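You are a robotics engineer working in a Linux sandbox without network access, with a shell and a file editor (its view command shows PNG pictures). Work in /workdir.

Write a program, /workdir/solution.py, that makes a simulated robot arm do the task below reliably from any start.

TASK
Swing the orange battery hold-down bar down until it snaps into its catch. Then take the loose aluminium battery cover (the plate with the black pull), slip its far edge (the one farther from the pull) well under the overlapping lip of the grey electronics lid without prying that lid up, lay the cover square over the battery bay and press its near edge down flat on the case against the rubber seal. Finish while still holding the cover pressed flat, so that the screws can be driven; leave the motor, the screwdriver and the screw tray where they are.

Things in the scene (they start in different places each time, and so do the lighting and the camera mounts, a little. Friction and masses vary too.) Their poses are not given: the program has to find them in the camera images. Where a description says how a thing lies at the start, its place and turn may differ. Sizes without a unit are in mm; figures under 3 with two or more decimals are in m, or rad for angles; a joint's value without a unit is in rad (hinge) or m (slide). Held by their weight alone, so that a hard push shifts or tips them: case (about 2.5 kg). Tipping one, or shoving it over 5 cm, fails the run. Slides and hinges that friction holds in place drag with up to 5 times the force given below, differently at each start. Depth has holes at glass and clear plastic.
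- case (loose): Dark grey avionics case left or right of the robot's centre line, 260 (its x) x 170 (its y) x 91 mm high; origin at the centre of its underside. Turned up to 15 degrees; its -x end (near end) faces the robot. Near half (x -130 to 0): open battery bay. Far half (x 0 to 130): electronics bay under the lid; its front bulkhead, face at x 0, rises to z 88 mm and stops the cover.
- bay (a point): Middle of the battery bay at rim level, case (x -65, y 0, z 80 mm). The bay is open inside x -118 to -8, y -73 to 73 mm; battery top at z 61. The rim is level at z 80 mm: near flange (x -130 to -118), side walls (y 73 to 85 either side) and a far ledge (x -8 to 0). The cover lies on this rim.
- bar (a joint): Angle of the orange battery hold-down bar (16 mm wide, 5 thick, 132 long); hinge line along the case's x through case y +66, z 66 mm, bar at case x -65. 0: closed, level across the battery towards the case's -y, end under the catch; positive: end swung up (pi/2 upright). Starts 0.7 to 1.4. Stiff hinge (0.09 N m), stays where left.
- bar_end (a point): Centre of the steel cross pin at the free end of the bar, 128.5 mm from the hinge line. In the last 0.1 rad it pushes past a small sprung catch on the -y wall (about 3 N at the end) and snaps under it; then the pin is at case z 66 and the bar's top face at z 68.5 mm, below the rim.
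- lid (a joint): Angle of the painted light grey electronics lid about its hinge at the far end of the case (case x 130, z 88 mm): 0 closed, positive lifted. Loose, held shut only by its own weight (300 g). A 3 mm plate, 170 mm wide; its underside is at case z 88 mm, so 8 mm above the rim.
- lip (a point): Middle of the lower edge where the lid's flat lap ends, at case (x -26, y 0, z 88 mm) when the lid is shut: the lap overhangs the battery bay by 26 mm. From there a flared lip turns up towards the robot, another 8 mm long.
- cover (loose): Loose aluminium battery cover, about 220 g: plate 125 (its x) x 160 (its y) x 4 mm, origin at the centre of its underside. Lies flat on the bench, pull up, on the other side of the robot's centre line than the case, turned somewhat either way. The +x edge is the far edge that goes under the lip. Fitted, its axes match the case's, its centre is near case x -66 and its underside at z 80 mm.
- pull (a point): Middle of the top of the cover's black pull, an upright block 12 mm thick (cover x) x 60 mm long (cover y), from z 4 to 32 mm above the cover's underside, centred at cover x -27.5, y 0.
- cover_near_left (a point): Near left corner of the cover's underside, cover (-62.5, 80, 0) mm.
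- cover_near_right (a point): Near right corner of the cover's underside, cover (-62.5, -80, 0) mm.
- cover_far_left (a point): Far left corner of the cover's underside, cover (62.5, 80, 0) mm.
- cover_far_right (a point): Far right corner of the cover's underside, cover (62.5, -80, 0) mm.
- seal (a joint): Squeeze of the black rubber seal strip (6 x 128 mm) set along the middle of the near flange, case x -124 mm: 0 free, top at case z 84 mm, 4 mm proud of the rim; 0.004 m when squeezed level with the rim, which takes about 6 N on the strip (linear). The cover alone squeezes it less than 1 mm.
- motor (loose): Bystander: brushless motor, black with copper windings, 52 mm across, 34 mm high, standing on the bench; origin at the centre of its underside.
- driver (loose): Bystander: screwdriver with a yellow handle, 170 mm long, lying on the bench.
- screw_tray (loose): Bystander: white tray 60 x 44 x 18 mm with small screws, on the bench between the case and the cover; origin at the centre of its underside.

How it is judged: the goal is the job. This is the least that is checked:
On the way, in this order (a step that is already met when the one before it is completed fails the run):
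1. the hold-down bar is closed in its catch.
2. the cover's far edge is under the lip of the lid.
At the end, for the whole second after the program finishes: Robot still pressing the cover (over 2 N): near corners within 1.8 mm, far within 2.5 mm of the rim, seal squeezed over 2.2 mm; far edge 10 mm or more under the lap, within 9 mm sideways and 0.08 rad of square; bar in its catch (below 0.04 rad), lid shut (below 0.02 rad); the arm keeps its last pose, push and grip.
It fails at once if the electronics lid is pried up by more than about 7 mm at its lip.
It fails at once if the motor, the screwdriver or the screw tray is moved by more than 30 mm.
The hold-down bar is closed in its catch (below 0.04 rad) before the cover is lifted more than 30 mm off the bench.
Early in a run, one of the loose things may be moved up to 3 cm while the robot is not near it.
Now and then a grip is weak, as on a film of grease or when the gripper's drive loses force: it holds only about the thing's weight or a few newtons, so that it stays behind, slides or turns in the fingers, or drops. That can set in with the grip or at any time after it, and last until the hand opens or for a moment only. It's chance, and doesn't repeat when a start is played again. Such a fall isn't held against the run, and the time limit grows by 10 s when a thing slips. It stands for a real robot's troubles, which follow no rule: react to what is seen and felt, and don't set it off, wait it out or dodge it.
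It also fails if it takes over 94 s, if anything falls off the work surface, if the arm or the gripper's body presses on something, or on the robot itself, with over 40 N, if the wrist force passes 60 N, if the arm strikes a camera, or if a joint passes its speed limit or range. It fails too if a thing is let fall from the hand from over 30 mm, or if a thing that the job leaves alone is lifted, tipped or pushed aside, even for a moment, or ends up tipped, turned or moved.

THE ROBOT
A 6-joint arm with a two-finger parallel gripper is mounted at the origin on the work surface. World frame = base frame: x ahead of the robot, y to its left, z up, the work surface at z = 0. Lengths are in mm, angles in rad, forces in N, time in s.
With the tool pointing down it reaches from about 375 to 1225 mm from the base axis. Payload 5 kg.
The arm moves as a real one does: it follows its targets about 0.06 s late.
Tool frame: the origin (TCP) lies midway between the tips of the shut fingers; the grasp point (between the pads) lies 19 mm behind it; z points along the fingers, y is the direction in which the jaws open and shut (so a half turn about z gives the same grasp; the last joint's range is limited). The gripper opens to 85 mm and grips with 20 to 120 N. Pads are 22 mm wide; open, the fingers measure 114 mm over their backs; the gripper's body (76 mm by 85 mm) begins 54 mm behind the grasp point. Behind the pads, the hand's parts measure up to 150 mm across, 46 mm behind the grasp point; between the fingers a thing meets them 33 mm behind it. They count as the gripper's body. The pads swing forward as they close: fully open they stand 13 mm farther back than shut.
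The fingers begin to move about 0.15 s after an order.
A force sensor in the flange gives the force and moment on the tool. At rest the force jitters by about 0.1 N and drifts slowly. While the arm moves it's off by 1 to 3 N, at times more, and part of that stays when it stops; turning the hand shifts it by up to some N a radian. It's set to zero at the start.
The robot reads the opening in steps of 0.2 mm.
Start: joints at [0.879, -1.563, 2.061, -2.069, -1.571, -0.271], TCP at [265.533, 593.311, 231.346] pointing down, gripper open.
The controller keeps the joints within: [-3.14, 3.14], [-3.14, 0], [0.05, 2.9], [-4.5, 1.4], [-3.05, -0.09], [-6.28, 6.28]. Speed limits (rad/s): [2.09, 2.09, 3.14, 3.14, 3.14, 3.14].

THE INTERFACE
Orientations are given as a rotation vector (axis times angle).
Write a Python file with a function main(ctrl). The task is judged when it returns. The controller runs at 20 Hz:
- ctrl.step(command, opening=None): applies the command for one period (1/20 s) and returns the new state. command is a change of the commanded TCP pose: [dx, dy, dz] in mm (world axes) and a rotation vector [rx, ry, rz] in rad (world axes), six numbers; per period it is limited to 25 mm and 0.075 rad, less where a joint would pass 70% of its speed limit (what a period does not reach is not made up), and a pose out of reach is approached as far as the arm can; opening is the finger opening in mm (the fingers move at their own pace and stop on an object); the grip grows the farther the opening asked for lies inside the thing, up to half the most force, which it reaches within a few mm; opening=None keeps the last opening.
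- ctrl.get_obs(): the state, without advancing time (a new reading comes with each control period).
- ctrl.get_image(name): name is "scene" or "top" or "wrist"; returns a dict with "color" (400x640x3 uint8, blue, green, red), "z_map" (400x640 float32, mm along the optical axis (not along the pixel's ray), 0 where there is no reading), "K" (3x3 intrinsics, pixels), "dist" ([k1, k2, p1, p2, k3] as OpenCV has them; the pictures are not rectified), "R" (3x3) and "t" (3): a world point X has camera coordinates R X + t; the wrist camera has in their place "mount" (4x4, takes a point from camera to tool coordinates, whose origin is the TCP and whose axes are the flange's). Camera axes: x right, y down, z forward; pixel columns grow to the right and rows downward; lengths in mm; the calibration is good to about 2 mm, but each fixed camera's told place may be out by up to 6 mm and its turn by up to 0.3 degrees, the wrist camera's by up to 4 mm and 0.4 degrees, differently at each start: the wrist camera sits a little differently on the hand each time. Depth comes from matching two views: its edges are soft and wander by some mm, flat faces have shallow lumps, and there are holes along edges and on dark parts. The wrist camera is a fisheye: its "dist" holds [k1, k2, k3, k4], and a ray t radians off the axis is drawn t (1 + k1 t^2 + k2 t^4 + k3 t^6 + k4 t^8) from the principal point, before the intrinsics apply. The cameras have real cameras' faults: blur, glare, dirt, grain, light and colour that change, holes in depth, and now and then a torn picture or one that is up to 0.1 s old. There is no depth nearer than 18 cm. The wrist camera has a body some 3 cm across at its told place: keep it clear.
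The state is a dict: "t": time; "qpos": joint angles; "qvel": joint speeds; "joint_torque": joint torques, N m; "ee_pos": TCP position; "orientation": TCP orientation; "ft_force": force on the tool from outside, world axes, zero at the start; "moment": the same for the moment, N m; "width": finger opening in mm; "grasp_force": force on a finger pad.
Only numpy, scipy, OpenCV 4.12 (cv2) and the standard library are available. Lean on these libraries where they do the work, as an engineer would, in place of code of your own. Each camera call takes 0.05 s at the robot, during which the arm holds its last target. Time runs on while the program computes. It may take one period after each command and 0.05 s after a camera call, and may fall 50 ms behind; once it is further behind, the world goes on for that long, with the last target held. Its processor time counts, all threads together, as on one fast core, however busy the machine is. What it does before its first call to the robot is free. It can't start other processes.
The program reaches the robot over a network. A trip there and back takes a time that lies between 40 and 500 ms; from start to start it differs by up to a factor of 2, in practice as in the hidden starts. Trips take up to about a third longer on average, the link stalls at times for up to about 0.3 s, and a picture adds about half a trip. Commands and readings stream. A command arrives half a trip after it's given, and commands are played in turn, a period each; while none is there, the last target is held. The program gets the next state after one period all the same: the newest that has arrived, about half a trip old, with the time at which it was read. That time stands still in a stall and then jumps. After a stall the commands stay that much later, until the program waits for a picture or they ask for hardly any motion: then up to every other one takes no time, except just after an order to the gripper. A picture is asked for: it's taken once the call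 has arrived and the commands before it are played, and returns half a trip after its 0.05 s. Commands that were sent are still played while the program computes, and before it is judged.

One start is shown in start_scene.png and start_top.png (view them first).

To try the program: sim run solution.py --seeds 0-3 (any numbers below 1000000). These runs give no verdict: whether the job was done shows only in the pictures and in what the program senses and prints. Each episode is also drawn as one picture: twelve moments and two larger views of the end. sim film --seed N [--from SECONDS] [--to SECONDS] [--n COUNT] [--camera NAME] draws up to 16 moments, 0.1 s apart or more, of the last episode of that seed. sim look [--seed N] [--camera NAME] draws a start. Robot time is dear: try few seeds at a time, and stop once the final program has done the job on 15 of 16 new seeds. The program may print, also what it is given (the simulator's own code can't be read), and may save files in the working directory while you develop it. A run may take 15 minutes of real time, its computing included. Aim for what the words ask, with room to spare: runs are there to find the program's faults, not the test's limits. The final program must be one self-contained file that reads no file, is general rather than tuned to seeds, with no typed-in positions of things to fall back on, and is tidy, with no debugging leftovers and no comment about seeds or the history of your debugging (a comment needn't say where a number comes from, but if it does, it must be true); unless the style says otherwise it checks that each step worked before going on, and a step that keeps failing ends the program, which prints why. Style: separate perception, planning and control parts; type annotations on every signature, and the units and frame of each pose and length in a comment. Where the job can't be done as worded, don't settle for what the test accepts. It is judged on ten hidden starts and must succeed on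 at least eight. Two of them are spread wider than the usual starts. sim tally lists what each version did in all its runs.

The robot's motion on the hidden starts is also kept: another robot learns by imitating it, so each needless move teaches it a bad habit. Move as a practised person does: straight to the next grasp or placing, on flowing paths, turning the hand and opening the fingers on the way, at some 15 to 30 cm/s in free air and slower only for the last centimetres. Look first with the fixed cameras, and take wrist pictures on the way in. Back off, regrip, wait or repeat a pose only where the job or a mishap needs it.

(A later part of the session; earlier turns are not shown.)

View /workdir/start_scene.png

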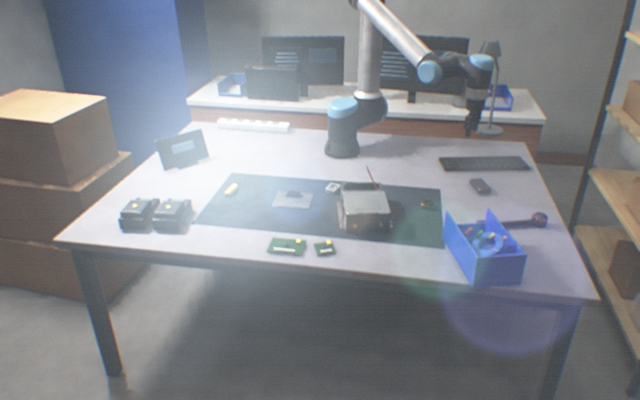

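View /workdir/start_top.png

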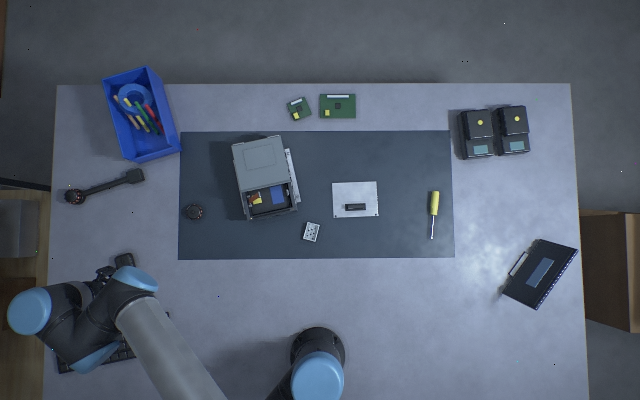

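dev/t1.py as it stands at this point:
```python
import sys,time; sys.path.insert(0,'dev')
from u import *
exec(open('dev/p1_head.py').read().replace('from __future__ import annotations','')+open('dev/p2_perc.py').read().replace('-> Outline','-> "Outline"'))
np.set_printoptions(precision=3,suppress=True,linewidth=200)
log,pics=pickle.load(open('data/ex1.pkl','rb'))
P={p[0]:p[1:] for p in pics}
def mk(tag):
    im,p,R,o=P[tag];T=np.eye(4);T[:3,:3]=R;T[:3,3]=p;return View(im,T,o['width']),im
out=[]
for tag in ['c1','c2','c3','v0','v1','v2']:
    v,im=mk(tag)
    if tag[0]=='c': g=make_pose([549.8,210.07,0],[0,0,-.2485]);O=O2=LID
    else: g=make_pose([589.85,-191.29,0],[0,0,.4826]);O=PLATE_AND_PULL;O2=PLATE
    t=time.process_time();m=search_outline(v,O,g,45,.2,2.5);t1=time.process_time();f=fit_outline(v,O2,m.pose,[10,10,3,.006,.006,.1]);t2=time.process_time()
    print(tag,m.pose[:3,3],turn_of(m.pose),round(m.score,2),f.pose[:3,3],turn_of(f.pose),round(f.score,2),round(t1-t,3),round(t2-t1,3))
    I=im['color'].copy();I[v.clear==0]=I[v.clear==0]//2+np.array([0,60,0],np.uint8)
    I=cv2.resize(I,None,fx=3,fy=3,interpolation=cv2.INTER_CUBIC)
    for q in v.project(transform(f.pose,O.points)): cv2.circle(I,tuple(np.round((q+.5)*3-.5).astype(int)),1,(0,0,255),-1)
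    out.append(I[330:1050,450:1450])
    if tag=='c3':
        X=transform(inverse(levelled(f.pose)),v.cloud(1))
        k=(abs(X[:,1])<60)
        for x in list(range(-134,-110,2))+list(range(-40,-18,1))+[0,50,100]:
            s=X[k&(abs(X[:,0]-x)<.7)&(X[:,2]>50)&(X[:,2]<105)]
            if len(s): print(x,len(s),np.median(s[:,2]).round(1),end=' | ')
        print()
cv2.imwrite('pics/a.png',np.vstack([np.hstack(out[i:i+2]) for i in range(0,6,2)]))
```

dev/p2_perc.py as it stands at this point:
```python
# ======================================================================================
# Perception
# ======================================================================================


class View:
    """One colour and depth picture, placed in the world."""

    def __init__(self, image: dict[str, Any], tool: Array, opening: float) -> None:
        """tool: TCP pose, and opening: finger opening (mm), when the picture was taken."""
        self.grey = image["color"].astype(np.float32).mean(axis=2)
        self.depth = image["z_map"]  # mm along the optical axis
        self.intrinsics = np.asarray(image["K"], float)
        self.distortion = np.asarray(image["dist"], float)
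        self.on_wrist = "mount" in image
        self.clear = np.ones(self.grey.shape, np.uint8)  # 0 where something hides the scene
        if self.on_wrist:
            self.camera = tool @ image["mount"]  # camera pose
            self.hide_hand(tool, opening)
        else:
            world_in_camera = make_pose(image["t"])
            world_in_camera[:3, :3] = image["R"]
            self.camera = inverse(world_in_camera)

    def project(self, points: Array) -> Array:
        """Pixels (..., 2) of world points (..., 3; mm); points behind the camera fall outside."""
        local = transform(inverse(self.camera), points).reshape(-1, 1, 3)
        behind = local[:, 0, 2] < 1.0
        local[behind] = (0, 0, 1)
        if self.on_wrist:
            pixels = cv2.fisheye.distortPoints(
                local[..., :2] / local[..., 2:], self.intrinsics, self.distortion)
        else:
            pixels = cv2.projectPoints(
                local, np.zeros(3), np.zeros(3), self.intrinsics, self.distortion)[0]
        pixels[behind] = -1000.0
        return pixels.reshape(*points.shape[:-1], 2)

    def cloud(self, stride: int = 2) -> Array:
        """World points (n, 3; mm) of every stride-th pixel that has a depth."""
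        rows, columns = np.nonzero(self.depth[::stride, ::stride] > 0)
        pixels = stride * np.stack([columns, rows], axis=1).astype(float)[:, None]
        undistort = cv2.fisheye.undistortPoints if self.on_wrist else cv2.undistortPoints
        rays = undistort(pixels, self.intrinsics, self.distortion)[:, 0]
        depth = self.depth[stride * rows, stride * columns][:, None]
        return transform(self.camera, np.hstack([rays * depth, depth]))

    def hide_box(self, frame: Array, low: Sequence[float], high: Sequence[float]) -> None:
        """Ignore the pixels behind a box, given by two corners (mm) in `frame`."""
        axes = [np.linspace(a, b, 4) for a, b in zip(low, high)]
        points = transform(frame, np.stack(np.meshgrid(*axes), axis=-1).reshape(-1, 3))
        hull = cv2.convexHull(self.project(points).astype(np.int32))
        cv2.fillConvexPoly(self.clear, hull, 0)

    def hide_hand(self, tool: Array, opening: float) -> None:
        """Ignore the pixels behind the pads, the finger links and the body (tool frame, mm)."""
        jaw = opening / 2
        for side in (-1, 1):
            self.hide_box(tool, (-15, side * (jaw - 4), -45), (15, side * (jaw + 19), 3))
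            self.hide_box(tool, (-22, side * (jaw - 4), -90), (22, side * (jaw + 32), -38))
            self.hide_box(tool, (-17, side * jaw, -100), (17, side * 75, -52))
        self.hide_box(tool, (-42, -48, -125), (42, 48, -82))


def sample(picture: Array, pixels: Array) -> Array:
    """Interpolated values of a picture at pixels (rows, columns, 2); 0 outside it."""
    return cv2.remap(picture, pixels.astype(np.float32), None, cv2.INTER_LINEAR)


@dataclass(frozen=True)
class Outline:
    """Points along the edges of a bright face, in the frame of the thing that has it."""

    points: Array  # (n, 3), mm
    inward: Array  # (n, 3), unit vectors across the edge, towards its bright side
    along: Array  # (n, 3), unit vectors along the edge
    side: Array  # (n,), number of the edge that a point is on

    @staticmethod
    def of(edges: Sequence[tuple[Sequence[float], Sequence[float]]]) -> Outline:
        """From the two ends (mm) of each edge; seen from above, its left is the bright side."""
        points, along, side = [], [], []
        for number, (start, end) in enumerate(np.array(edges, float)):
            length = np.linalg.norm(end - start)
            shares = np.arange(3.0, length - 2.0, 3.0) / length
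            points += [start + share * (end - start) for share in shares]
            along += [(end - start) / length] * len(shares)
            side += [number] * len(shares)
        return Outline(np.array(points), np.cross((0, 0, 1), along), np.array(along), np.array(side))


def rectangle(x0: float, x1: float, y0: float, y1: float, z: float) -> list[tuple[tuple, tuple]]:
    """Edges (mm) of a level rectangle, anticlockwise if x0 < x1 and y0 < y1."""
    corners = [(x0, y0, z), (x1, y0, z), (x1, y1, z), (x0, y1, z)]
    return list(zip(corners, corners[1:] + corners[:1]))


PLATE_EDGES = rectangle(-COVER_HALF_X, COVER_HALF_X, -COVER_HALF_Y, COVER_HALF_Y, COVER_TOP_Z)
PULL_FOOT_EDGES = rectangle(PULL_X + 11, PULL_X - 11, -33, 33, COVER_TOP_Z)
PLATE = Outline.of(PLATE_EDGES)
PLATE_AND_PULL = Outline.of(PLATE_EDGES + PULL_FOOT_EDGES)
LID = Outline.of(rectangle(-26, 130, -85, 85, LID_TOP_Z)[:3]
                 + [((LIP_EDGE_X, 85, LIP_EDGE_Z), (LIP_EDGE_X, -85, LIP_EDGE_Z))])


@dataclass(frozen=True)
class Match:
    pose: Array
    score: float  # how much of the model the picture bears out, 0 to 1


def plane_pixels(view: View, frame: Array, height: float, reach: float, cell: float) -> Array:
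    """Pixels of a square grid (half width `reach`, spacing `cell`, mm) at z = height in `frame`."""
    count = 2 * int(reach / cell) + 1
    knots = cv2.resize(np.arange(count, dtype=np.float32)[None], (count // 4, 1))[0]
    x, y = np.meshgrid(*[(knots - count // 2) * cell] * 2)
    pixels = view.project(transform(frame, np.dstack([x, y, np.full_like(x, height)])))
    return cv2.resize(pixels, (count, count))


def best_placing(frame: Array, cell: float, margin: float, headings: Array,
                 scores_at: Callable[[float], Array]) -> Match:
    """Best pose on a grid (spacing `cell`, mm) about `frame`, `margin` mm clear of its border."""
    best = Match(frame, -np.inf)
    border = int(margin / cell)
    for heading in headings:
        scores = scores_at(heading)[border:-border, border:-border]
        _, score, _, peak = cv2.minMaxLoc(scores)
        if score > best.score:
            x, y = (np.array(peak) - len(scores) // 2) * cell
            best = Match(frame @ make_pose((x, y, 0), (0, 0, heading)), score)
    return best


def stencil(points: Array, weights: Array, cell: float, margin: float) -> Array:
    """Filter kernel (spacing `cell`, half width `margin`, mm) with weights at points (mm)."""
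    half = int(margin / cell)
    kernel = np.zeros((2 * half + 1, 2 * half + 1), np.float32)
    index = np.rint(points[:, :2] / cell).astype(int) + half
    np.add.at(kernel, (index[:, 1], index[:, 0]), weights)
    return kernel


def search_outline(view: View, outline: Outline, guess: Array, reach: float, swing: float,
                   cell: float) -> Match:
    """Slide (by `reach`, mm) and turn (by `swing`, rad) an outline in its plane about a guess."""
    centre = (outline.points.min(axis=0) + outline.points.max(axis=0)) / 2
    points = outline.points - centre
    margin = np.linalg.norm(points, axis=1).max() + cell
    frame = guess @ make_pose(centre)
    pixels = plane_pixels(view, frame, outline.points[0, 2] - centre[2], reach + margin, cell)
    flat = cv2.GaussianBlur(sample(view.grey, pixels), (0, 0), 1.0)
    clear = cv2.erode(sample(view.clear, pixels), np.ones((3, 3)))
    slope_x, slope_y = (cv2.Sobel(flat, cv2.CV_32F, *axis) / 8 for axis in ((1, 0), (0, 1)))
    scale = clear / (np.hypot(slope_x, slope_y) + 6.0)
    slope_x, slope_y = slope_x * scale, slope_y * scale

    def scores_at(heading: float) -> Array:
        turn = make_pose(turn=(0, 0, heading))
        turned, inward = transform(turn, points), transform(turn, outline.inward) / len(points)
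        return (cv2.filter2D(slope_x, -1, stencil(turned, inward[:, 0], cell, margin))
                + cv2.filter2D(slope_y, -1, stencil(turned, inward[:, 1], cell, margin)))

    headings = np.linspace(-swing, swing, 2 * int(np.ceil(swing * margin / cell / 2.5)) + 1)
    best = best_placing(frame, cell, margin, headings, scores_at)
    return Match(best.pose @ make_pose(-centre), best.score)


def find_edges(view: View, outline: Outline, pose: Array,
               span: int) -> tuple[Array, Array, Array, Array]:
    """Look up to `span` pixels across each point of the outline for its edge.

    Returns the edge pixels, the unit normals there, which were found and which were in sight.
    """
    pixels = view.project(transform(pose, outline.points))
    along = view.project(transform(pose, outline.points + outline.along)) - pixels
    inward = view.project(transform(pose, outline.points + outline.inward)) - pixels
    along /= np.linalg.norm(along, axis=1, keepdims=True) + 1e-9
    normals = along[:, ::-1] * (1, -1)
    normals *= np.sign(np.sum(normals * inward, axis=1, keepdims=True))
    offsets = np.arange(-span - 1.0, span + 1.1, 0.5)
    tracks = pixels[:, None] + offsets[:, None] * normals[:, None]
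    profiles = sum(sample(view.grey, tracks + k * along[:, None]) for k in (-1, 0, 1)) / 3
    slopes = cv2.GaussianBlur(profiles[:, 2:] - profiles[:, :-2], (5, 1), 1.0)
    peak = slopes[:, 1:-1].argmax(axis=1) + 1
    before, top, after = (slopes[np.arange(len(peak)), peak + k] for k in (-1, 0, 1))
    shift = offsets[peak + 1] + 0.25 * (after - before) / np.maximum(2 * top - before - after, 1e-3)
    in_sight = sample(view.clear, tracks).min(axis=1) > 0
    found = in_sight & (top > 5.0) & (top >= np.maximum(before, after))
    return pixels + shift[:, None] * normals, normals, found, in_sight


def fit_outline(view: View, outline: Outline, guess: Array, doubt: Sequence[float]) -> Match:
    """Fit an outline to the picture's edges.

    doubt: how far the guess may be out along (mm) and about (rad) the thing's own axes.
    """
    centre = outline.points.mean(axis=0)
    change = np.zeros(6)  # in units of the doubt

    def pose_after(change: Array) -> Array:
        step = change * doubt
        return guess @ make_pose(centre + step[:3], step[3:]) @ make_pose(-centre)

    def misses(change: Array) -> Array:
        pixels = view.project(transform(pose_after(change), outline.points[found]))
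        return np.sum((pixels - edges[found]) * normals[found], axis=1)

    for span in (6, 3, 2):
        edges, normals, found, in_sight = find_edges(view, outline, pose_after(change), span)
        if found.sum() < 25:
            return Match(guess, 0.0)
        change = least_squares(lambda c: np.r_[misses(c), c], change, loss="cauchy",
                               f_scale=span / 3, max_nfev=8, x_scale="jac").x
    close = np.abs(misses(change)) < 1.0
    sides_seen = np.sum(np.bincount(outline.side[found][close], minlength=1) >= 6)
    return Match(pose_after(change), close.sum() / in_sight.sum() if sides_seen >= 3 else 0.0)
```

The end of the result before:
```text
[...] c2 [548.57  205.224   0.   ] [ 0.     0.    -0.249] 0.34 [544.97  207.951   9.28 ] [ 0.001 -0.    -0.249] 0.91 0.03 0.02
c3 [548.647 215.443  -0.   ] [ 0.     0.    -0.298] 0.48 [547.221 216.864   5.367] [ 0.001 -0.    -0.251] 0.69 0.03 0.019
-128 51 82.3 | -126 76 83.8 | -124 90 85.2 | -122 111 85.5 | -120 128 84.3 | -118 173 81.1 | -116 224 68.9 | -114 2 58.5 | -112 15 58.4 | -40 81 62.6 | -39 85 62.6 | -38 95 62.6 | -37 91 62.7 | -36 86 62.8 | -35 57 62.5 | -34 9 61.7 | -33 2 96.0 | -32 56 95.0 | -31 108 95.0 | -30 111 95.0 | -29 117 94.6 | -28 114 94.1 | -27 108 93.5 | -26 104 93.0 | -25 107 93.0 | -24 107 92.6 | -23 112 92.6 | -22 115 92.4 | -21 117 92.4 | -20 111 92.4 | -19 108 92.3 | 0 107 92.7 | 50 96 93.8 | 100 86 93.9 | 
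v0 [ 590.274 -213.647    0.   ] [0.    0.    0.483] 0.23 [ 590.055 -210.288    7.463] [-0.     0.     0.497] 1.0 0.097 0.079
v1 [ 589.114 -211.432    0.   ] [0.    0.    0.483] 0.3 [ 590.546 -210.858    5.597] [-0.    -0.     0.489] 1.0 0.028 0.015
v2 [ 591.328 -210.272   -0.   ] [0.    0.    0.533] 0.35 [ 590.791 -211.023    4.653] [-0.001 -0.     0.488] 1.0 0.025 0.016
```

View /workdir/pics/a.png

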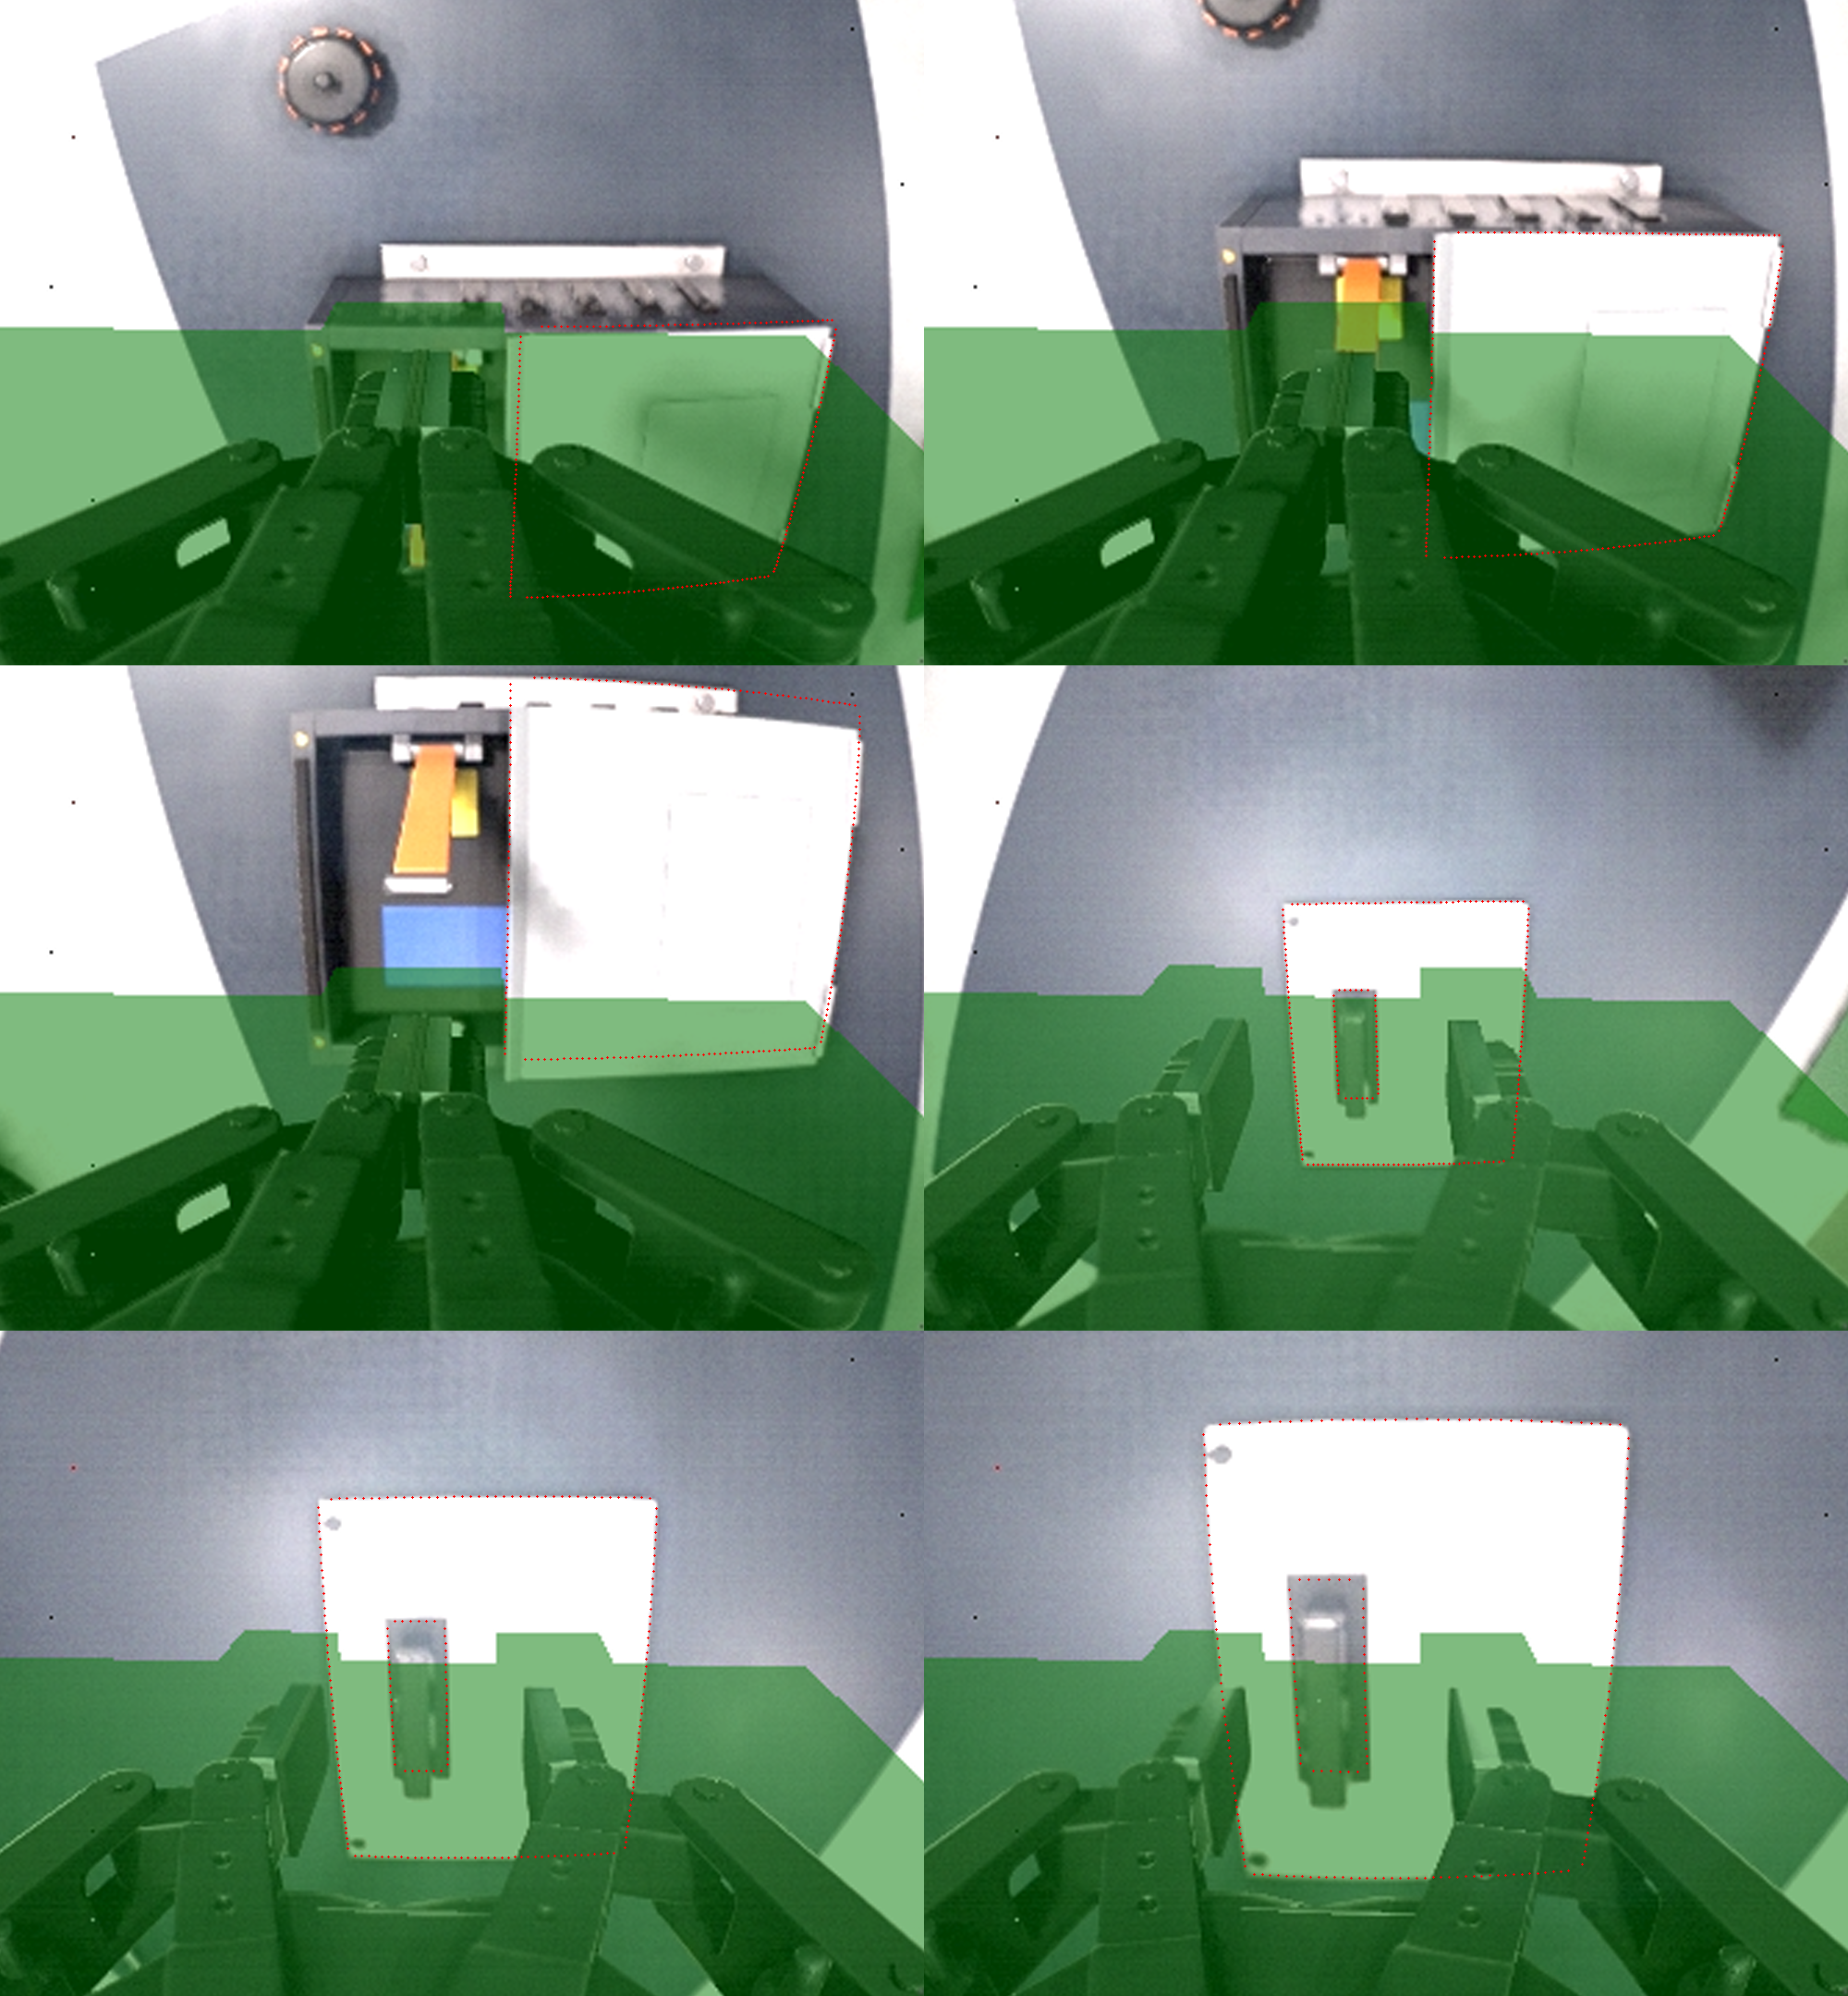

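```bash
cd /workdir; python3 - <<'E'
s=open('dev/p2_perc.py').read()
a=s.index('    def hide_hand'); b=s.index('def sample(')
s=s[:a]+'''    def hide_hand(self, tool: Array, opening: float) -> None:
        """Ignore the hand's silhouette, which is drawn in pixels from the image of the TCP."""
        jaw = 0.78 * opening
        half = np.array([(0, 58), (jaw - 7, 58), (jaw - 7, -16), (jaw + 32, -16), (jaw + 36, 14),
                         (jaw + 76, 14), (0.7 * jaw + 175, 62), (0.7 * jaw + 195, 200), (0, 200)])
        for side in (-1, 1):
            corners = self.project(tool[:3, 3]) + half * (side, 1)
            cv2.fillPoly(self.clear, [corners.astype(np.int32)], 0)


'''+s[b:]
open('dev/p2_perc.py','w').write(s)
E
cat >> dev/t1.py <<'E'
out=[]
for tag in ['c1','c2','c3']:
    v,im=mk(tag)
    g=make_pose([549.8,210.07,0],[0,0,-.2485]);m=search_outline(v,LID,g,45,.2,2.5);f=fit_outline(v,LID,m.pose,[10,10,3,.006,.006,.1])
    T=levelled(f.pose,2.5)
    x,y=np.meshgrid(np.arange(-140,140,.25),np.arange(120,70,-.25))
    I=cv2.remap(im['color'],v.project(transform(T,np.dstack([x,y,x*0+3]))).astype(np.float32),None,cv2.INTER_CUBIC)
    for yy in range(70,120,10): cv2.line(I,(0,(120-yy)*4),(2000,(120-yy)*4),(0,0,255))
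    for xx in range(-140,140,10): cv2.line(I,((xx+140)*4,0),((xx+140)*4,20 if xx%50 else 200),(0,0,255))
    out.append(I)
cv2.imwrite('pics/b.png',np.vstack(out))
E
python3 dev/t1.py
```

View /workdir/pics/b.png

```text
c1 [549.225 207.558  -0.   ] [ 0.     0.    -0.298] 0.34 [550.055 212.257   0.043] [ 0.063 -0.009 -0.247] 0.0 0.031 0.019
c2 [550.993 204.609   0.   ] [ 0.     0.    -0.249] 0.45 [544.977 207.156   5.757] [ 0.001 -0.    -0.25 ] 0.83 0.03 0.018
c3 [547.418 200.436  -0.   ] [ 0.     0.    -0.199] 0.65 [546.932 204.859   1.534] [ 0.001 -0.024 -0.243] 0.8 0.03 0.021
-132 5 82.1 | -130 64 82.8 | -128 80 84.6 | -126 88 85.5 | -124 104 85.3 | -122 117 83.8 | -120 253 76.3 | -118 78 60.9 | -116 2 53.0 | -114 21 59.1 | -112 48 61.8 | -40 87 62.7 | -39 90 62.8 | -38 78 62.7 | -37 39 62.2 | -35 38 95.1 | -34 80 95.0 | -33 105 95.0 | -32 105 94.6 | -31 105 94.1 | -30 111 93.6 | -29 120 93.2 | -28 109 93.1 | -27 101 92.9 | -26 111 92.7 | -25 112 92.5 | -24 110 92.4 | -23 117 92.4 | -22 115 92.5 | -21 103 92.4 | -20 102 92.5 | -19 103 92.4 | 0 103 92.5 | 50 88 93.9 | 100 81 93.8 | 
v0 [ 590.274 -213.647    0.   ] [0.    0.    0.483] 0.57 [ 589.765 -210.341    8.549] [-0.007 -0.001  0.493] 1.0 0.097 0.066
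v1 [ 591.328 -210.272   -0.   ] [0.    0.    0.533] 0.53 [ 590.575 -210.837    5.642] [-0.   -0.    0.49] 1.0 0.025 0.015
v2 [ 591.328 -210.272   -0.   ] [0.    0.    0.533] 0.48 [ 590.81  -211.015    4.79 ] [-0.002 -0.001  0.489] 1.0 0.025 0.017
```

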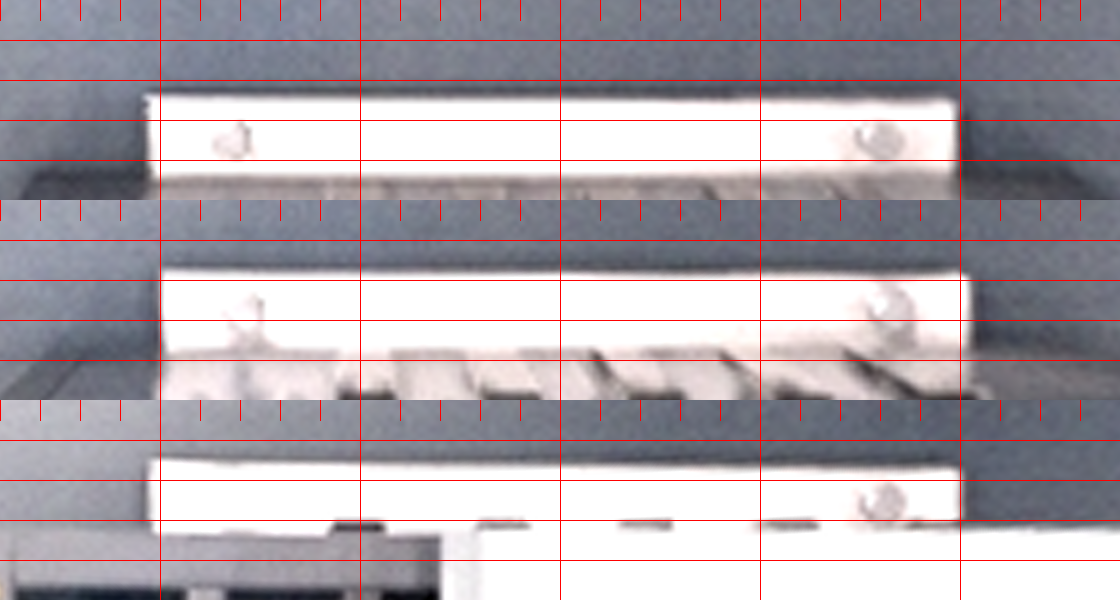

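```bash
cd /workdir; python3 - <<'E'
s=open('dev/p2_perc.py').read()
a=s.index('PLATE_EDGES = rect'); b=s.index('@dataclass(frozen=True)\nclass Match')
s=s[:a]+'''PLATE_EDGES = rectangle(-COVER_HALF_X, COVER_HALF_X, -COVER_HALF_Y, COVER_HALF_Y, COVER_TOP_Z)
PULL_FOOT_EDGES = rectangle(PULL_X + 12, PULL_X - 12, -34, 34, COVER_TOP_Z)  # dark inside
LID_EDGES = rectangle(-26, 130, -85, 85, LID_TOP_Z)[:3] + [
    ((LIP_EDGE_X, 85, LIP_EDGE_Z), (LIP_EDGE_X, -85, LIP_EDGE_Z))]
CASE_FOOT_EDGES = rectangle(-100, 100, 90, 104, 3)[1:]  # bright flange on the camera's side
PLATE = Outline.of(PLATE_EDGES)
PLATE_AND_PULL = Outline.of(PLATE_EDGES + PULL_FOOT_EDGES)
CASE = Outline.of(LID_EDGES + CASE_FOOT_EDGES)


'''+s[b:]
a=s.index('def search_outline'); b=s.index('def find_edges')
s=s[:a]+'''def edge_directions(view: View, frame: Array, height: float, reach: float,
                    cell: float) -> tuple[Array, Array]:
    """Brightness slopes along x and y, each at most 1, on the grid of `plane_pixels`."""
    pixels = plane_pixels(view, frame, height, reach, cell)
    flat = cv2.GaussianBlur(sample(view.grey, pixels), (0, 0), 1.0)
    clear = cv2.erode(sample(view.clear, pixels), np.ones((3, 3)))
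    slope_x, slope_y = (cv2.Sobel(flat, cv2.CV_32F, *axis) / 8 for axis in ((1, 0), (0, 1)))
    scale = clear / (np.hypot(slope_x, slope_y) + 6.0)
    return slope_x * scale, slope_y * scale


def search_outline(view: View, outline: Outline, guess: Array, reach: float, swing: float,
                   cell: float) -> Match:
    """Slide (by `reach`, mm) and turn (by `swing`, rad) an outline in its plane about a guess."""
    centre = (outline.points.min(axis=0) + outline.points.max(axis=0)) / 2 * (1, 1, 0)
    points = outline.points - centre
    margin = np.linalg.norm(points[:, :2], axis=1).max() + cell
    frame = guess @ make_pose(centre)
    layers = [(points[:, 2] == height, edge_directions(view, frame, height, reach + margin, cell))
              for height in np.unique(points[:, 2])]

    def scores_at(heading: float) -> Array:
        turn = make_pose(turn=(0, 0, heading))
        turned, inward = transform(turn, points), transform(turn, outline.inward) / len(points)
        return sum(cv2.filter2D(slopes[axis], -1, stencil(turned[on], inward[on, axis], cell, margin))
                   for on, slopes in layers for axis in (0, 1))

    headings = np.linspace(-swing, swing, 2 * int(np.ceil(swing * margin / cell / 2.5)) + 1)
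    best = best_placing(frame, cell, margin, headings, scores_at)
    return Match(best.pose @ make_pose(-centre), best.score)


'''+s[b:]
a=s.index('def fit_outline')
s=s[:a]+'''def fit_outline(view: View, outline: Outline, guess: Array, doubt: Sequence[float]) -> Match:
    """Fit an outline to the picture's edges, allowing for bright faces looking a little large.

    doubt: how far the guess may be out along (mm) and about (rad) the thing's own axes.
    """
    centre = outline.points.mean(axis=0)
    change = np.zeros(7)  # of the pose, in units of the doubt, and of the bloom

    def pose_after(change: Array) -> Array:
        step = change[:6] * doubt
        return guess @ make_pose(centre + step[:3], step[3:]) @ make_pose(-centre)

    def misses(change: Array) -> Array:
        pixels = view.project(transform(pose_after(change), outline.points[found]))
        bloom = 0.4 + 0.3 * change[6]  # pixels
        return np.sum((pixels - edges[found]) * normals[found], axis=1) - bloom

    def residuals(change: Array) -> Array:
        miss = misses(change)
        return np.r_[miss / np.sqrt(1 + (miss / tolerance) ** 2), change]

    for span, tolerance in ((6, 4.0), (4, 1.5), (2, 0.8)):  # pixels
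        edges, normals, found, in_sight = find_edges(view, outline, pose_after(change), span)
        if found.sum() < 25:
            return Match(guess, 0.0)
        change = least_squares(residuals, change, method="lm", max_nfev=60, ftol=1e-3).x
    close = np.abs(misses(change)) < 1.0
    sides_seen = np.sum(np.bincount(outline.side[found][close], minlength=1) >= 6)
    return Match(pose_after(change), close.sum() / in_sight.sum() if sides_seen >= 3 else 0.0)


WORKSPACE = make_pose((650, 0, 0))  # middle of the square of bench that the arm works over
WORKSPACE_REACH = 550.0  # its half width, mm
UPRIGHT_DOUBT = (10.0, 10.0, 3.0, 0.005, 0.005, 0.1)  # mm and rad, for a thing standing level


def survey_case(view: View) -> Match:
    """Rough pose of the case, from the block it makes in the top camera's heights."""
    cell, margin = 8.0, 200.0
    count = 2 * int((WORKSPACE_REACH + margin) / cell) + 1
    points = transform(inverse(WORKSPACE), view.cloud())
    bins = (np.arange(count + 1) - count / 2) * cell
    as_high = np.histogram2d(points[:, 1], points[:, 0], (bins, bins),
                             weights=np.where(np.abs(points[:, 2] - 78) < 30, 1, -1))[0]
    as_high = np.sign(cv2.GaussianBlur(as_high, (0, 0), 0.7)).astype(np.float32)
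    x, y = np.meshgrid(np.arange(-156, 157, 4.0), np.arange(-112, 113, 4.0))
    inside = ((np.abs(x) < 130) & (np.abs(y) < 85)).ravel()
    weights = np.where(inside, 0.5 / inside.sum(), -0.5 / (~inside).sum())
    footprint = np.stack([x.ravel(), y.ravel(), np.zeros(x.size)], axis=1)

    def scores_at(heading: float) -> Array:
        turned = transform(make_pose(turn=(0, 0, heading)), footprint)
        return cv2.filter2D(as_high, -1, stencil(turned, weights, cell, margin))

    return best_placing(WORKSPACE, cell, margin, np.arange(-0.6, 0.61, 0.05), scores_at)


def survey_cover(view: View, case: Array) -> Match:
    """Rough pose of the cover on the bench, from the top camera."""
    view.hide_box(case, (-135, -90, 0), (135, 90, LID_TOP_Z))
    rough = search_outline(view, PLATE_AND_PULL, WORKSPACE, WORKSPACE_REACH, np.pi / 2, 6.0)
    return search_outline(view, PLATE_AND_PULL, rough.pose, 12.0, 0.12, 3.0)


def locate_case(view: View, guess: Array) -> Match:
    """Pose of the case near a guess, from a wrist picture."""
    rough = search_outline(view, CASE, guess, 45.0, 0.15, 3.0)
    return fit_outline(view, CASE, rough.pose, UPRIGHT_DOUBT)


def locate_cover(view: View, guess: Array) -> Match:
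    """Pose of the cover lying near a guess, from a wrist picture."""
    rough = search_outline(view, PLATE_AND_PULL, guess, 50.0, 0.4, 3.0)
    return fit_outline(view, PLATE, rough.pose, UPRIGHT_DOUBT)


def measure_bar(view: View, case: Array) -> Optional[float]:
    """Angle (rad) of the hold-down bar, from the depth of its top face."""
    points = transform(inverse(case), view.cloud()) - (BAR_X, BAR_HINGE_Y, BAR_HINGE_Z)
    radius = np.hypot(points[:, 1], points[:, 2])
    angle = np.arctan2(points[:, 2], -points[:, 1])
    on_bar = ((np.abs(points[:, 0]) < 7) & (radius > 45) & (radius < 120)
              & (points[:, 2] > -1) & (angle < 1.7))
    if on_bar.sum() < 15:
        return None
    return float(np.median(angle[on_bar] - BAR_HALF_THICKNESS / radius[on_bar]))


'''
open('dev/p2_perc.py','w').write(s)
E
cat > dev/p3_plan.py <<'E'
# ======================================================================================
# Planning
# ======================================================================================

PERIOD = 0.05  # s
FREE_SPEED = 280.0  # mm/s
ACCELERATION = 700.0  # mm/s^2
TURN_RADIUS = 280.0  # mm of path that a radian of turning counts for

PUSH_RADIUS = 105.0  # mm from the hinge line to where the fingertips push the bar
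LOOK_LEAN = 0.45  # rad that the hand leans over to look at the bar and meet it
GRIP_HEIGHT = 7.5  # mm of the TCP above the cover's underside
APPROACH_OPENING = 42.0  # mm
ENTRY_TILT = 0.05  # rad that the cover's near edge is raised while it slides in
ENTRY_HEIGHT = RIM_Z + 1.4  # mm, case frame: underside of the far edge while it slides in
FITTED_EDGE_X = FITTED_COVER_X + COVER_HALF_X  # mm, case frame

# Tool axes in the frame of the case or the cover: pointing down, jaws along x, camera on the +y side.
HAND_DOWN = make_pose(turn=np.pi * np.array([1, 1, 0]) / np.sqrt(2))


@dataclass(frozen=True)
class Waypoint:
    pose: Array  # of the TCP
    speed: float  # mm/s on the way to it
    blend: float = 0.0  # mm before and after it over which the corner is rounded
    opening: Optional[float] = None  # mm, ordered on the way to it


def trajectory(start: Array, waypoints: Sequence[Waypoint]) -> list[tuple[Array, Optional[float]]]:
    """TCP pose and finger order (mm) for each period of one flowing move, from rest to rest."""
    poses = [start] + [waypoint.pose for waypoint in waypoints]
    nodes = np.array([np.r_[p[:3, 3], TURN_RADIUS * turn_of(p @ inverse(start))] for p in poses])
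    lengths = np.linalg.norm(np.diff(nodes, axis=0), axis=1) + 1e-9
    knots = np.r_[0, np.cumsum(lengths)]
    along = np.linspace(0, knots[-1], int(knots[-1] / 0.5) + 5)
    leg = np.minimum(np.searchsorted(knots, along, side="right") - 1, len(waypoints) - 1)
    directions = np.diff(nodes, axis=0) / lengths[:, None]
    path = nodes[leg] + (along - knots[leg])[:, None] * directions[leg]
    limit = np.array([waypoint.speed for waypoint in waypoints])[leg]
    for i, waypoint in enumerate(waypoints[:-1]):  # parabolic blends
        blend = max(min(waypoint.blend, 0.9 * lengths[i], 0.9 * lengths[i + 1]), 1.0)
        bend = directions[i + 1] - directions[i]
        depth = np.maximum(blend - np.abs(along - knots[i + 1]), 0)
        path += (depth ** 2 / (4 * blend))[:, None] * bend
        sharpest = np.sqrt(2 * ACCELERATION * blend / (np.linalg.norm(bend) + 1e-9))
        limit[depth > 0] = np.minimum(limit[depth > 0], sharpest)

    steps = np.linalg.norm(np.diff(path, axis=0), axis=1) + 1e-9
    gain = 2 * ACCELERATION * np.r_[0, np.cumsum(steps)]
    squared = np.r_[0, limit[1:-1] ** 2, 0]
    squared = np.minimum.accumulate(squared - gain) + gain
    squared = np.minimum.accumulate((squared + gain)[::-1])[::-1] - gain
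    speed = np.sqrt(np.maximum(squared, 0))
    times = np.r_[0, np.cumsum(2 * steps / (speed[:-1] + speed[1:] + 1e-9))]
    ticks = np.arange(-1, np.ceil(times[-1] / PERIOD) + 3) * PERIOD
    index = np.convolve(np.interp(ticks, times, np.arange(len(path))), np.ones(3) / 3, "valid")
    samples = np.stack([np.interp(index, np.arange(len(path)), column) for column in path.T], axis=1)
    return [(make_pose(s[:3], s[3:] / TURN_RADIUS) @ make_pose(turn=turn_of(start)),
             waypoints[leg[int(i)]].opening) for s, i in zip(samples, index)]


def hand_pose(frame: Array, position: Sequence[float], lean: float = 0.0) -> Array:
    """TCP pose at a position (mm) in `frame`, the fingertips leaning (rad) towards its -y."""
    return frame @ make_pose(position, (-lean, 0, 0)) @ HAND_DOWN


def bar_look_pose(case: Array) -> Array:
    """TCP pose behind and above the bar, from where the wrist camera sees the whole case."""
    return hand_pose(case, (BAR_X, 85, 225), LOOK_LEAN)


def bar_push_pose(case: Array, angle: float, lean: float, gap: float = 0.0) -> Array:
    """TCP pose with the shut fingertips `gap` mm off the top face of the bar at `angle` (rad)."""
    along = np.array([0, -np.cos(angle), np.sin(angle)])
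    normal = np.array([0, np.sin(angle), np.cos(angle)])
    standoff = BAR_HALF_THICKNESS + PAD_HALF_WIDTH * abs(np.sin(angle - lean)) + gap
    hinge = np.array([BAR_X, BAR_HINGE_Y, BAR_HINGE_Z])
    return hand_pose(case, hinge + PUSH_RADIUS * along + standoff * normal, lean)


def plan_bar_sweep(case: Array, angle: float) -> list[Waypoint]:
    """Meet the bar at `angle` (rad) and follow its arc down, righting the hand on the way."""
    start = max(angle, 0.25)
    lean = min(LOOK_LEAN, 0.5 * start)
    path = [Waypoint(bar_push_pose(case, start, lean, gap=14.0), FREE_SPEED, 25.0, 0.0)]
    for a in np.linspace(start, 0.12, int(start / 0.12) + 1)[1:]:
        path.append(Waypoint(bar_push_pose(case, a, lean * (a - 0.12) / (start - 0.12)), 150.0, 6.0))
    return path + [Waypoint(bar_push_pose(case, 0.0, 0.0), 40.0)]


def cover_look_pose(cover: Array) -> Array:
    """TCP pose above the pull, from where the wrist camera sees the whole cover."""
    return hand_pose(cover, (PULL_X, 0, 115))


def plan_to_cover(case: Array, cover: Array, tool: Array) -> list[Waypoint]:
    """Rise out of the battery bay and cross over to look at the cover."""
    above = make_pose((0, 0, 150.0 - tool[2, 3])) @ tool
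    clear = make_pose((0, 0, 95.0 - tool[2, 3])) @ tool
    return [Waypoint(clear, FREE_SPEED), Waypoint(above, FREE_SPEED, 48.0, APPROACH_OPENING),
            Waypoint(cover_look_pose(cover), FREE_SPEED, opening=APPROACH_OPENING)]


def plan_grasp(cover: Array) -> list[Waypoint]:
    """Come down with the jaws either side of the pull."""
    return [Waypoint(hand_pose(cover, (PULL_X, 0, 55)), FREE_SPEED, 25.0, APPROACH_OPENING),
            Waypoint(hand_pose(cover, (PULL_X, 0, 22)), 200.0),
            Waypoint(hand_pose(cover, (PULL_X, 0, GRIP_HEIGHT)), 80.0)]


def carry_pose(case: Array, held: Array, edge_x: float, edge_z: float, tilt: float) -> Array:
    """TCP pose that puts the cover's far edge at (edge_x, 0, edge_z; mm) in the case frame.

    held: pose of the cover in the tool frame; tilt: rad that the near edge is raised.
    """
    cover = case @ make_pose((edge_x, 0, edge_z), (0, tilt, 0)) @ make_pose((-COVER_HALF_X, 0, 0))
    return cover @ inverse(held)


def plan_carry(case: Array, held: Array, tool: Array) -> list[Waypoint]:
    """Lift the cover and bring it to a stop over the bay, short of the lip."""
    hover = carry_pose(case, held, -55.0, 112.0, ENTRY_TILT)
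    above = make_pose((0, 0, hover[2, 3] + 20.0 - tool[2, 3])) @ tool
    return [Waypoint(above, 220.0, 90.0), Waypoint(hover, 250.0)]


def plan_insertion(case: Array, held: Array) -> list[Waypoint]:
    """Dip the far edge to the gap, slide it under the lap and lower the near edge onto the seal."""
    return [Waypoint(carry_pose(case, held, -50.0, ENTRY_HEIGHT, ENTRY_TILT), 100.0, 10.0),
            Waypoint(carry_pose(case, held, FITTED_EDGE_X, ENTRY_HEIGHT, ENTRY_TILT), 45.0, 2.0),
            Waypoint(carry_pose(case, held, FITTED_EDGE_X, RIM_Z + 1.0, 0.0), 30.0)]


E
cat > dev/p4_exp.py <<'E'
class Arm:
    def __init__(self, ctrl):
        self.ctrl=ctrl; self.state=ctrl.get_obs(); self.target=self.tool
    @property
    def tool(self): return make_pose(self.state['ee_pos'],self.state['orientation'])
    def step(self,pose,opening=None):
        self.state=self.ctrl.step(np.r_[pose[:3,3]-self.target[:3,3],turn_of(pose@inverse(self.target))],opening); self.target=pose
    def move(self,w):
        for p,o in trajectory(self.target,w): self.step(p,o)
    def hold(self,n,o=None):
        for i in range(n): self.step(self.target,o)
    def look(self,name):
        self.hold(2); im=self.ctrl.get_image(name); self.state=self.ctrl.get_obs()
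        return View(im,self.tool,self.state['width'])
def pr(n,m): print(n,m.pose[:3,3].round(1),turn_of(m.pose).round(3),round(m.score,2))
def ramp(a,depth,stop):
    a.hold(10); f0=a.state['ft_force'].copy(); print('f0',f0.round(2))
    for i in range(int(depth/.08)):
        a.step(make_pose((0,0,-.08))@a.target)
        if a.state['ft_force'][2]>stop: break
    a.hold(10); print('ramp end',a.target[2,3],a.state['ee_pos'][2],a.state['ft_force'].round(2))
def main(ctrl):
    a=Arm(ctrl); v=a.look('top'); c=survey_case(v); k=survey_cover(v,c.pose); pr('case',c); pr('cover',k)
    a.move([Waypoint(bar_look_pose(c.pose),FREE_SPEED,opening=0.)])
    v=a.look('wrist'); c=locate_case(v,c.pose); pr('case',c); ang=measure_bar(v,c.pose); print('bar',ang); case=levelled(c.pose)
    a.move(plan_bar_sweep(case,ang)); ramp(a,3,10)
    a.move(plan_to_cover(case,k.pose,a.target))
    v=a.look('wrist'); k=locate_cover(v,k.pose); pr('cover',k); cover=levelled(k.pose)
    a.move(plan_grasp(cover)); a.hold(14,0.); a.look('wrist')
    held=inverse(a.target)@cover
    a.move(plan_carry(case,held,a.target)); v=a.look('wrist')
    h=fit_outline(v,PLATE,a.tool@held,(3,5,4,.03,.01,.01)); c=locate_case(v,case); pr('held',h); pr('case',c)
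    e=inverse(a.tool@held)@h.pose; print(e[:3,3],turn_of(e))
    held=held@make_pose((0,e[1,3],0)); case=levelled(c.pose)@make_pose((-e[0,3],0,0))
    a.move(plan_insertion(case,held)); ramp(a,5,16); a.look('wrist')
E
cat > dev/rec.py <<'E'

_main=main
def main(ctrl):
    import pickle,os,traceback
    class R:
        def __init__(s): s.ev=[]
        def get_obs(s):
            o=ctrl.get_obs(); s.ev.append(('obs',o)); return o
        def step(s,c,opening=None):
            o=ctrl.step(c,opening); s.ev.append(('step',np.array(c),opening,o)); return o
        def get_image(s,n):
            im=ctrl.get_image(n); s.ev.append(('img',n,im,ctrl.get_obs())); return im
    r=R()
    try: _main(r)
    except Exception: traceback.print_exc(file=__import__('sys').stdout)
    n=len([f for f in os.listdir('data') if f.startswith('r')])
    fn='data/r%03d_%d.pkl'%(n,os.getpid()); pickle.dump(r.ev,open(fn,'wb')); print('saved',fn)
E
cat dev/p1_head.py dev/p2_perc.py dev/p3_plan.py dev/p4_exp.py dev/rec.py > dev/run.py
python3 - <<'E'
import sys,time,pickle; sys.path.insert(0,'dev')
from run import *
log,pics=pickle.load(open('data/ex1.pkl','rb'))
P={p[0]:p[1:] for p in pics}
def mk(tag):
    im,p,R,o=P[tag];T=np.eye(4);T[:3,:3]=R;T[:3,3]=p;return View(im,T,o['width'])
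v=mk('top');t=time.process_time();c=survey_case(v);t1=time.process_time();k=survey_cover(v,c.pose);print(t1-t,time.process_time()-t1);pr('c',c);pr('k',k)
for g in['c1','c2','c3']:
    v=mk(g);t=time.process_time();m=locate_case(v,c.pose);pr(g,m);print(measure_bar(v,m.pose),time.process_time()-t)
for g in['v0','v1','v2']: pr(g,locate_cover(mk(g),k.pose))
np.set_printoptions(precision=2,suppress=True,linewidth=200)
print(HAND_DOWN, bar_look_pose(np.eye(4)))
tr=trajectory(bar_look_pose(np.eye(4)),plan_bar_sweep(np.eye(4),1.3))
print(np.array([p[:3,3] for p,o in tr]))
E
```

```text
0.17640790399999995 0.16323462200000005
c [554. 216.   0.] [ 0.    0.   -0.25] 0.79
k [ 590. -192.    0.] [0.    0.    0.464] 0.85
c1 [548.6 201.4  -3. ] [-0.007  0.002 -0.249] 0.9
None 0.11106498800000009
c2 [545.4 203.7   1.6] [-0.01   0.    -0.249] 0.91
1.3020879454201066 0.09911505199999993
c3 [545.5 204.4   0.7] [-0.002 -0.003 -0.246] 0.85
1.3123316147461315 0.0967672260000001
v0 [ 591.  -212.3    3.5] [-0.004  0.     0.494] 1.0
v1 [ 591.  -211.6    3.2] [ 0.   -0.    0.49] 1.0
v2 [ 591.1 -211.4    3.2] [-0.001 -0.     0.489] 1.0
[[ 0.  1.  0.  0.]
 [ 1.  0. -0.  0.]
 [-0.  0. -1.  0.]
 [ 0.  0.  0.  1.]] [[  0.     1.     0.   -65.  ]
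 [  0.9    0.    -0.43  85.  ]
 [ -0.43   0.    -0.9  225.  ]
 [  0.     0.     0.     1.  ]]
[[-65.    84.88 224.73]
 [-65.    84.4  223.67]
 [-65.    83.31 221.28]
 [-65.    81.51 217.3 ]
 [-65.    78.98 211.72]
 [-65.    75.74 204.58]
 [-65.    71.95 196.22]
 [-65.    67.34 187.89]
 [-65.    61.97 181.07]
 [-65.    56.13 175.84]
 [-65.    50.1  172.04]
 [-65.    43.74 169.29]
 [-65.    37.22 167.38]
 [-65.    31.63 165.53]
 [-65.    26.56 163.63]
 [-65.    21.63 161.48]
 [-65.    16.83 159.01]
 [-65.    12.1  156.4 ]
 [-65.     7.59 153.45]
 [-65.     3.16 150.36]
 [-65.    -1.07 147.  ]
 [-65.    -5.11 143.4 ]
 [-65.    -9.01 139.67]
 [-65.   -12.64 135.65]
 [-65.   -16.15 131.54]
 [-65.   -19.37 127.2 ]
 [-65.   -22.4  122.7 ]
 [-65.   -25.21 118.08]
 [-65.   -27.7  113.27]
 [-65.   -30.06 108.4 ]
 [-65.   -32.06 103.37]
 [-65.   -33.87  98.25]
 [-65.   -35.35  93.27]
 [-65.   -36.37  88.8 ]
 [-65.   -37.13  85.26]
 [-65.   -37.6   82.51]
 [-65.   -37.9   80.31]
 [-65.   -38.12  78.36]
 [-65.   -38.31  76.37]
 [-65.   -38.49  74.36]
 [-65.   -38.66  72.37]
 [-65.   -38.82  70.53]
 [-65.   -38.94  69.24]
 [-65.   -38.99  68.61]
 [-65.   -39.    68.5 ]]
```

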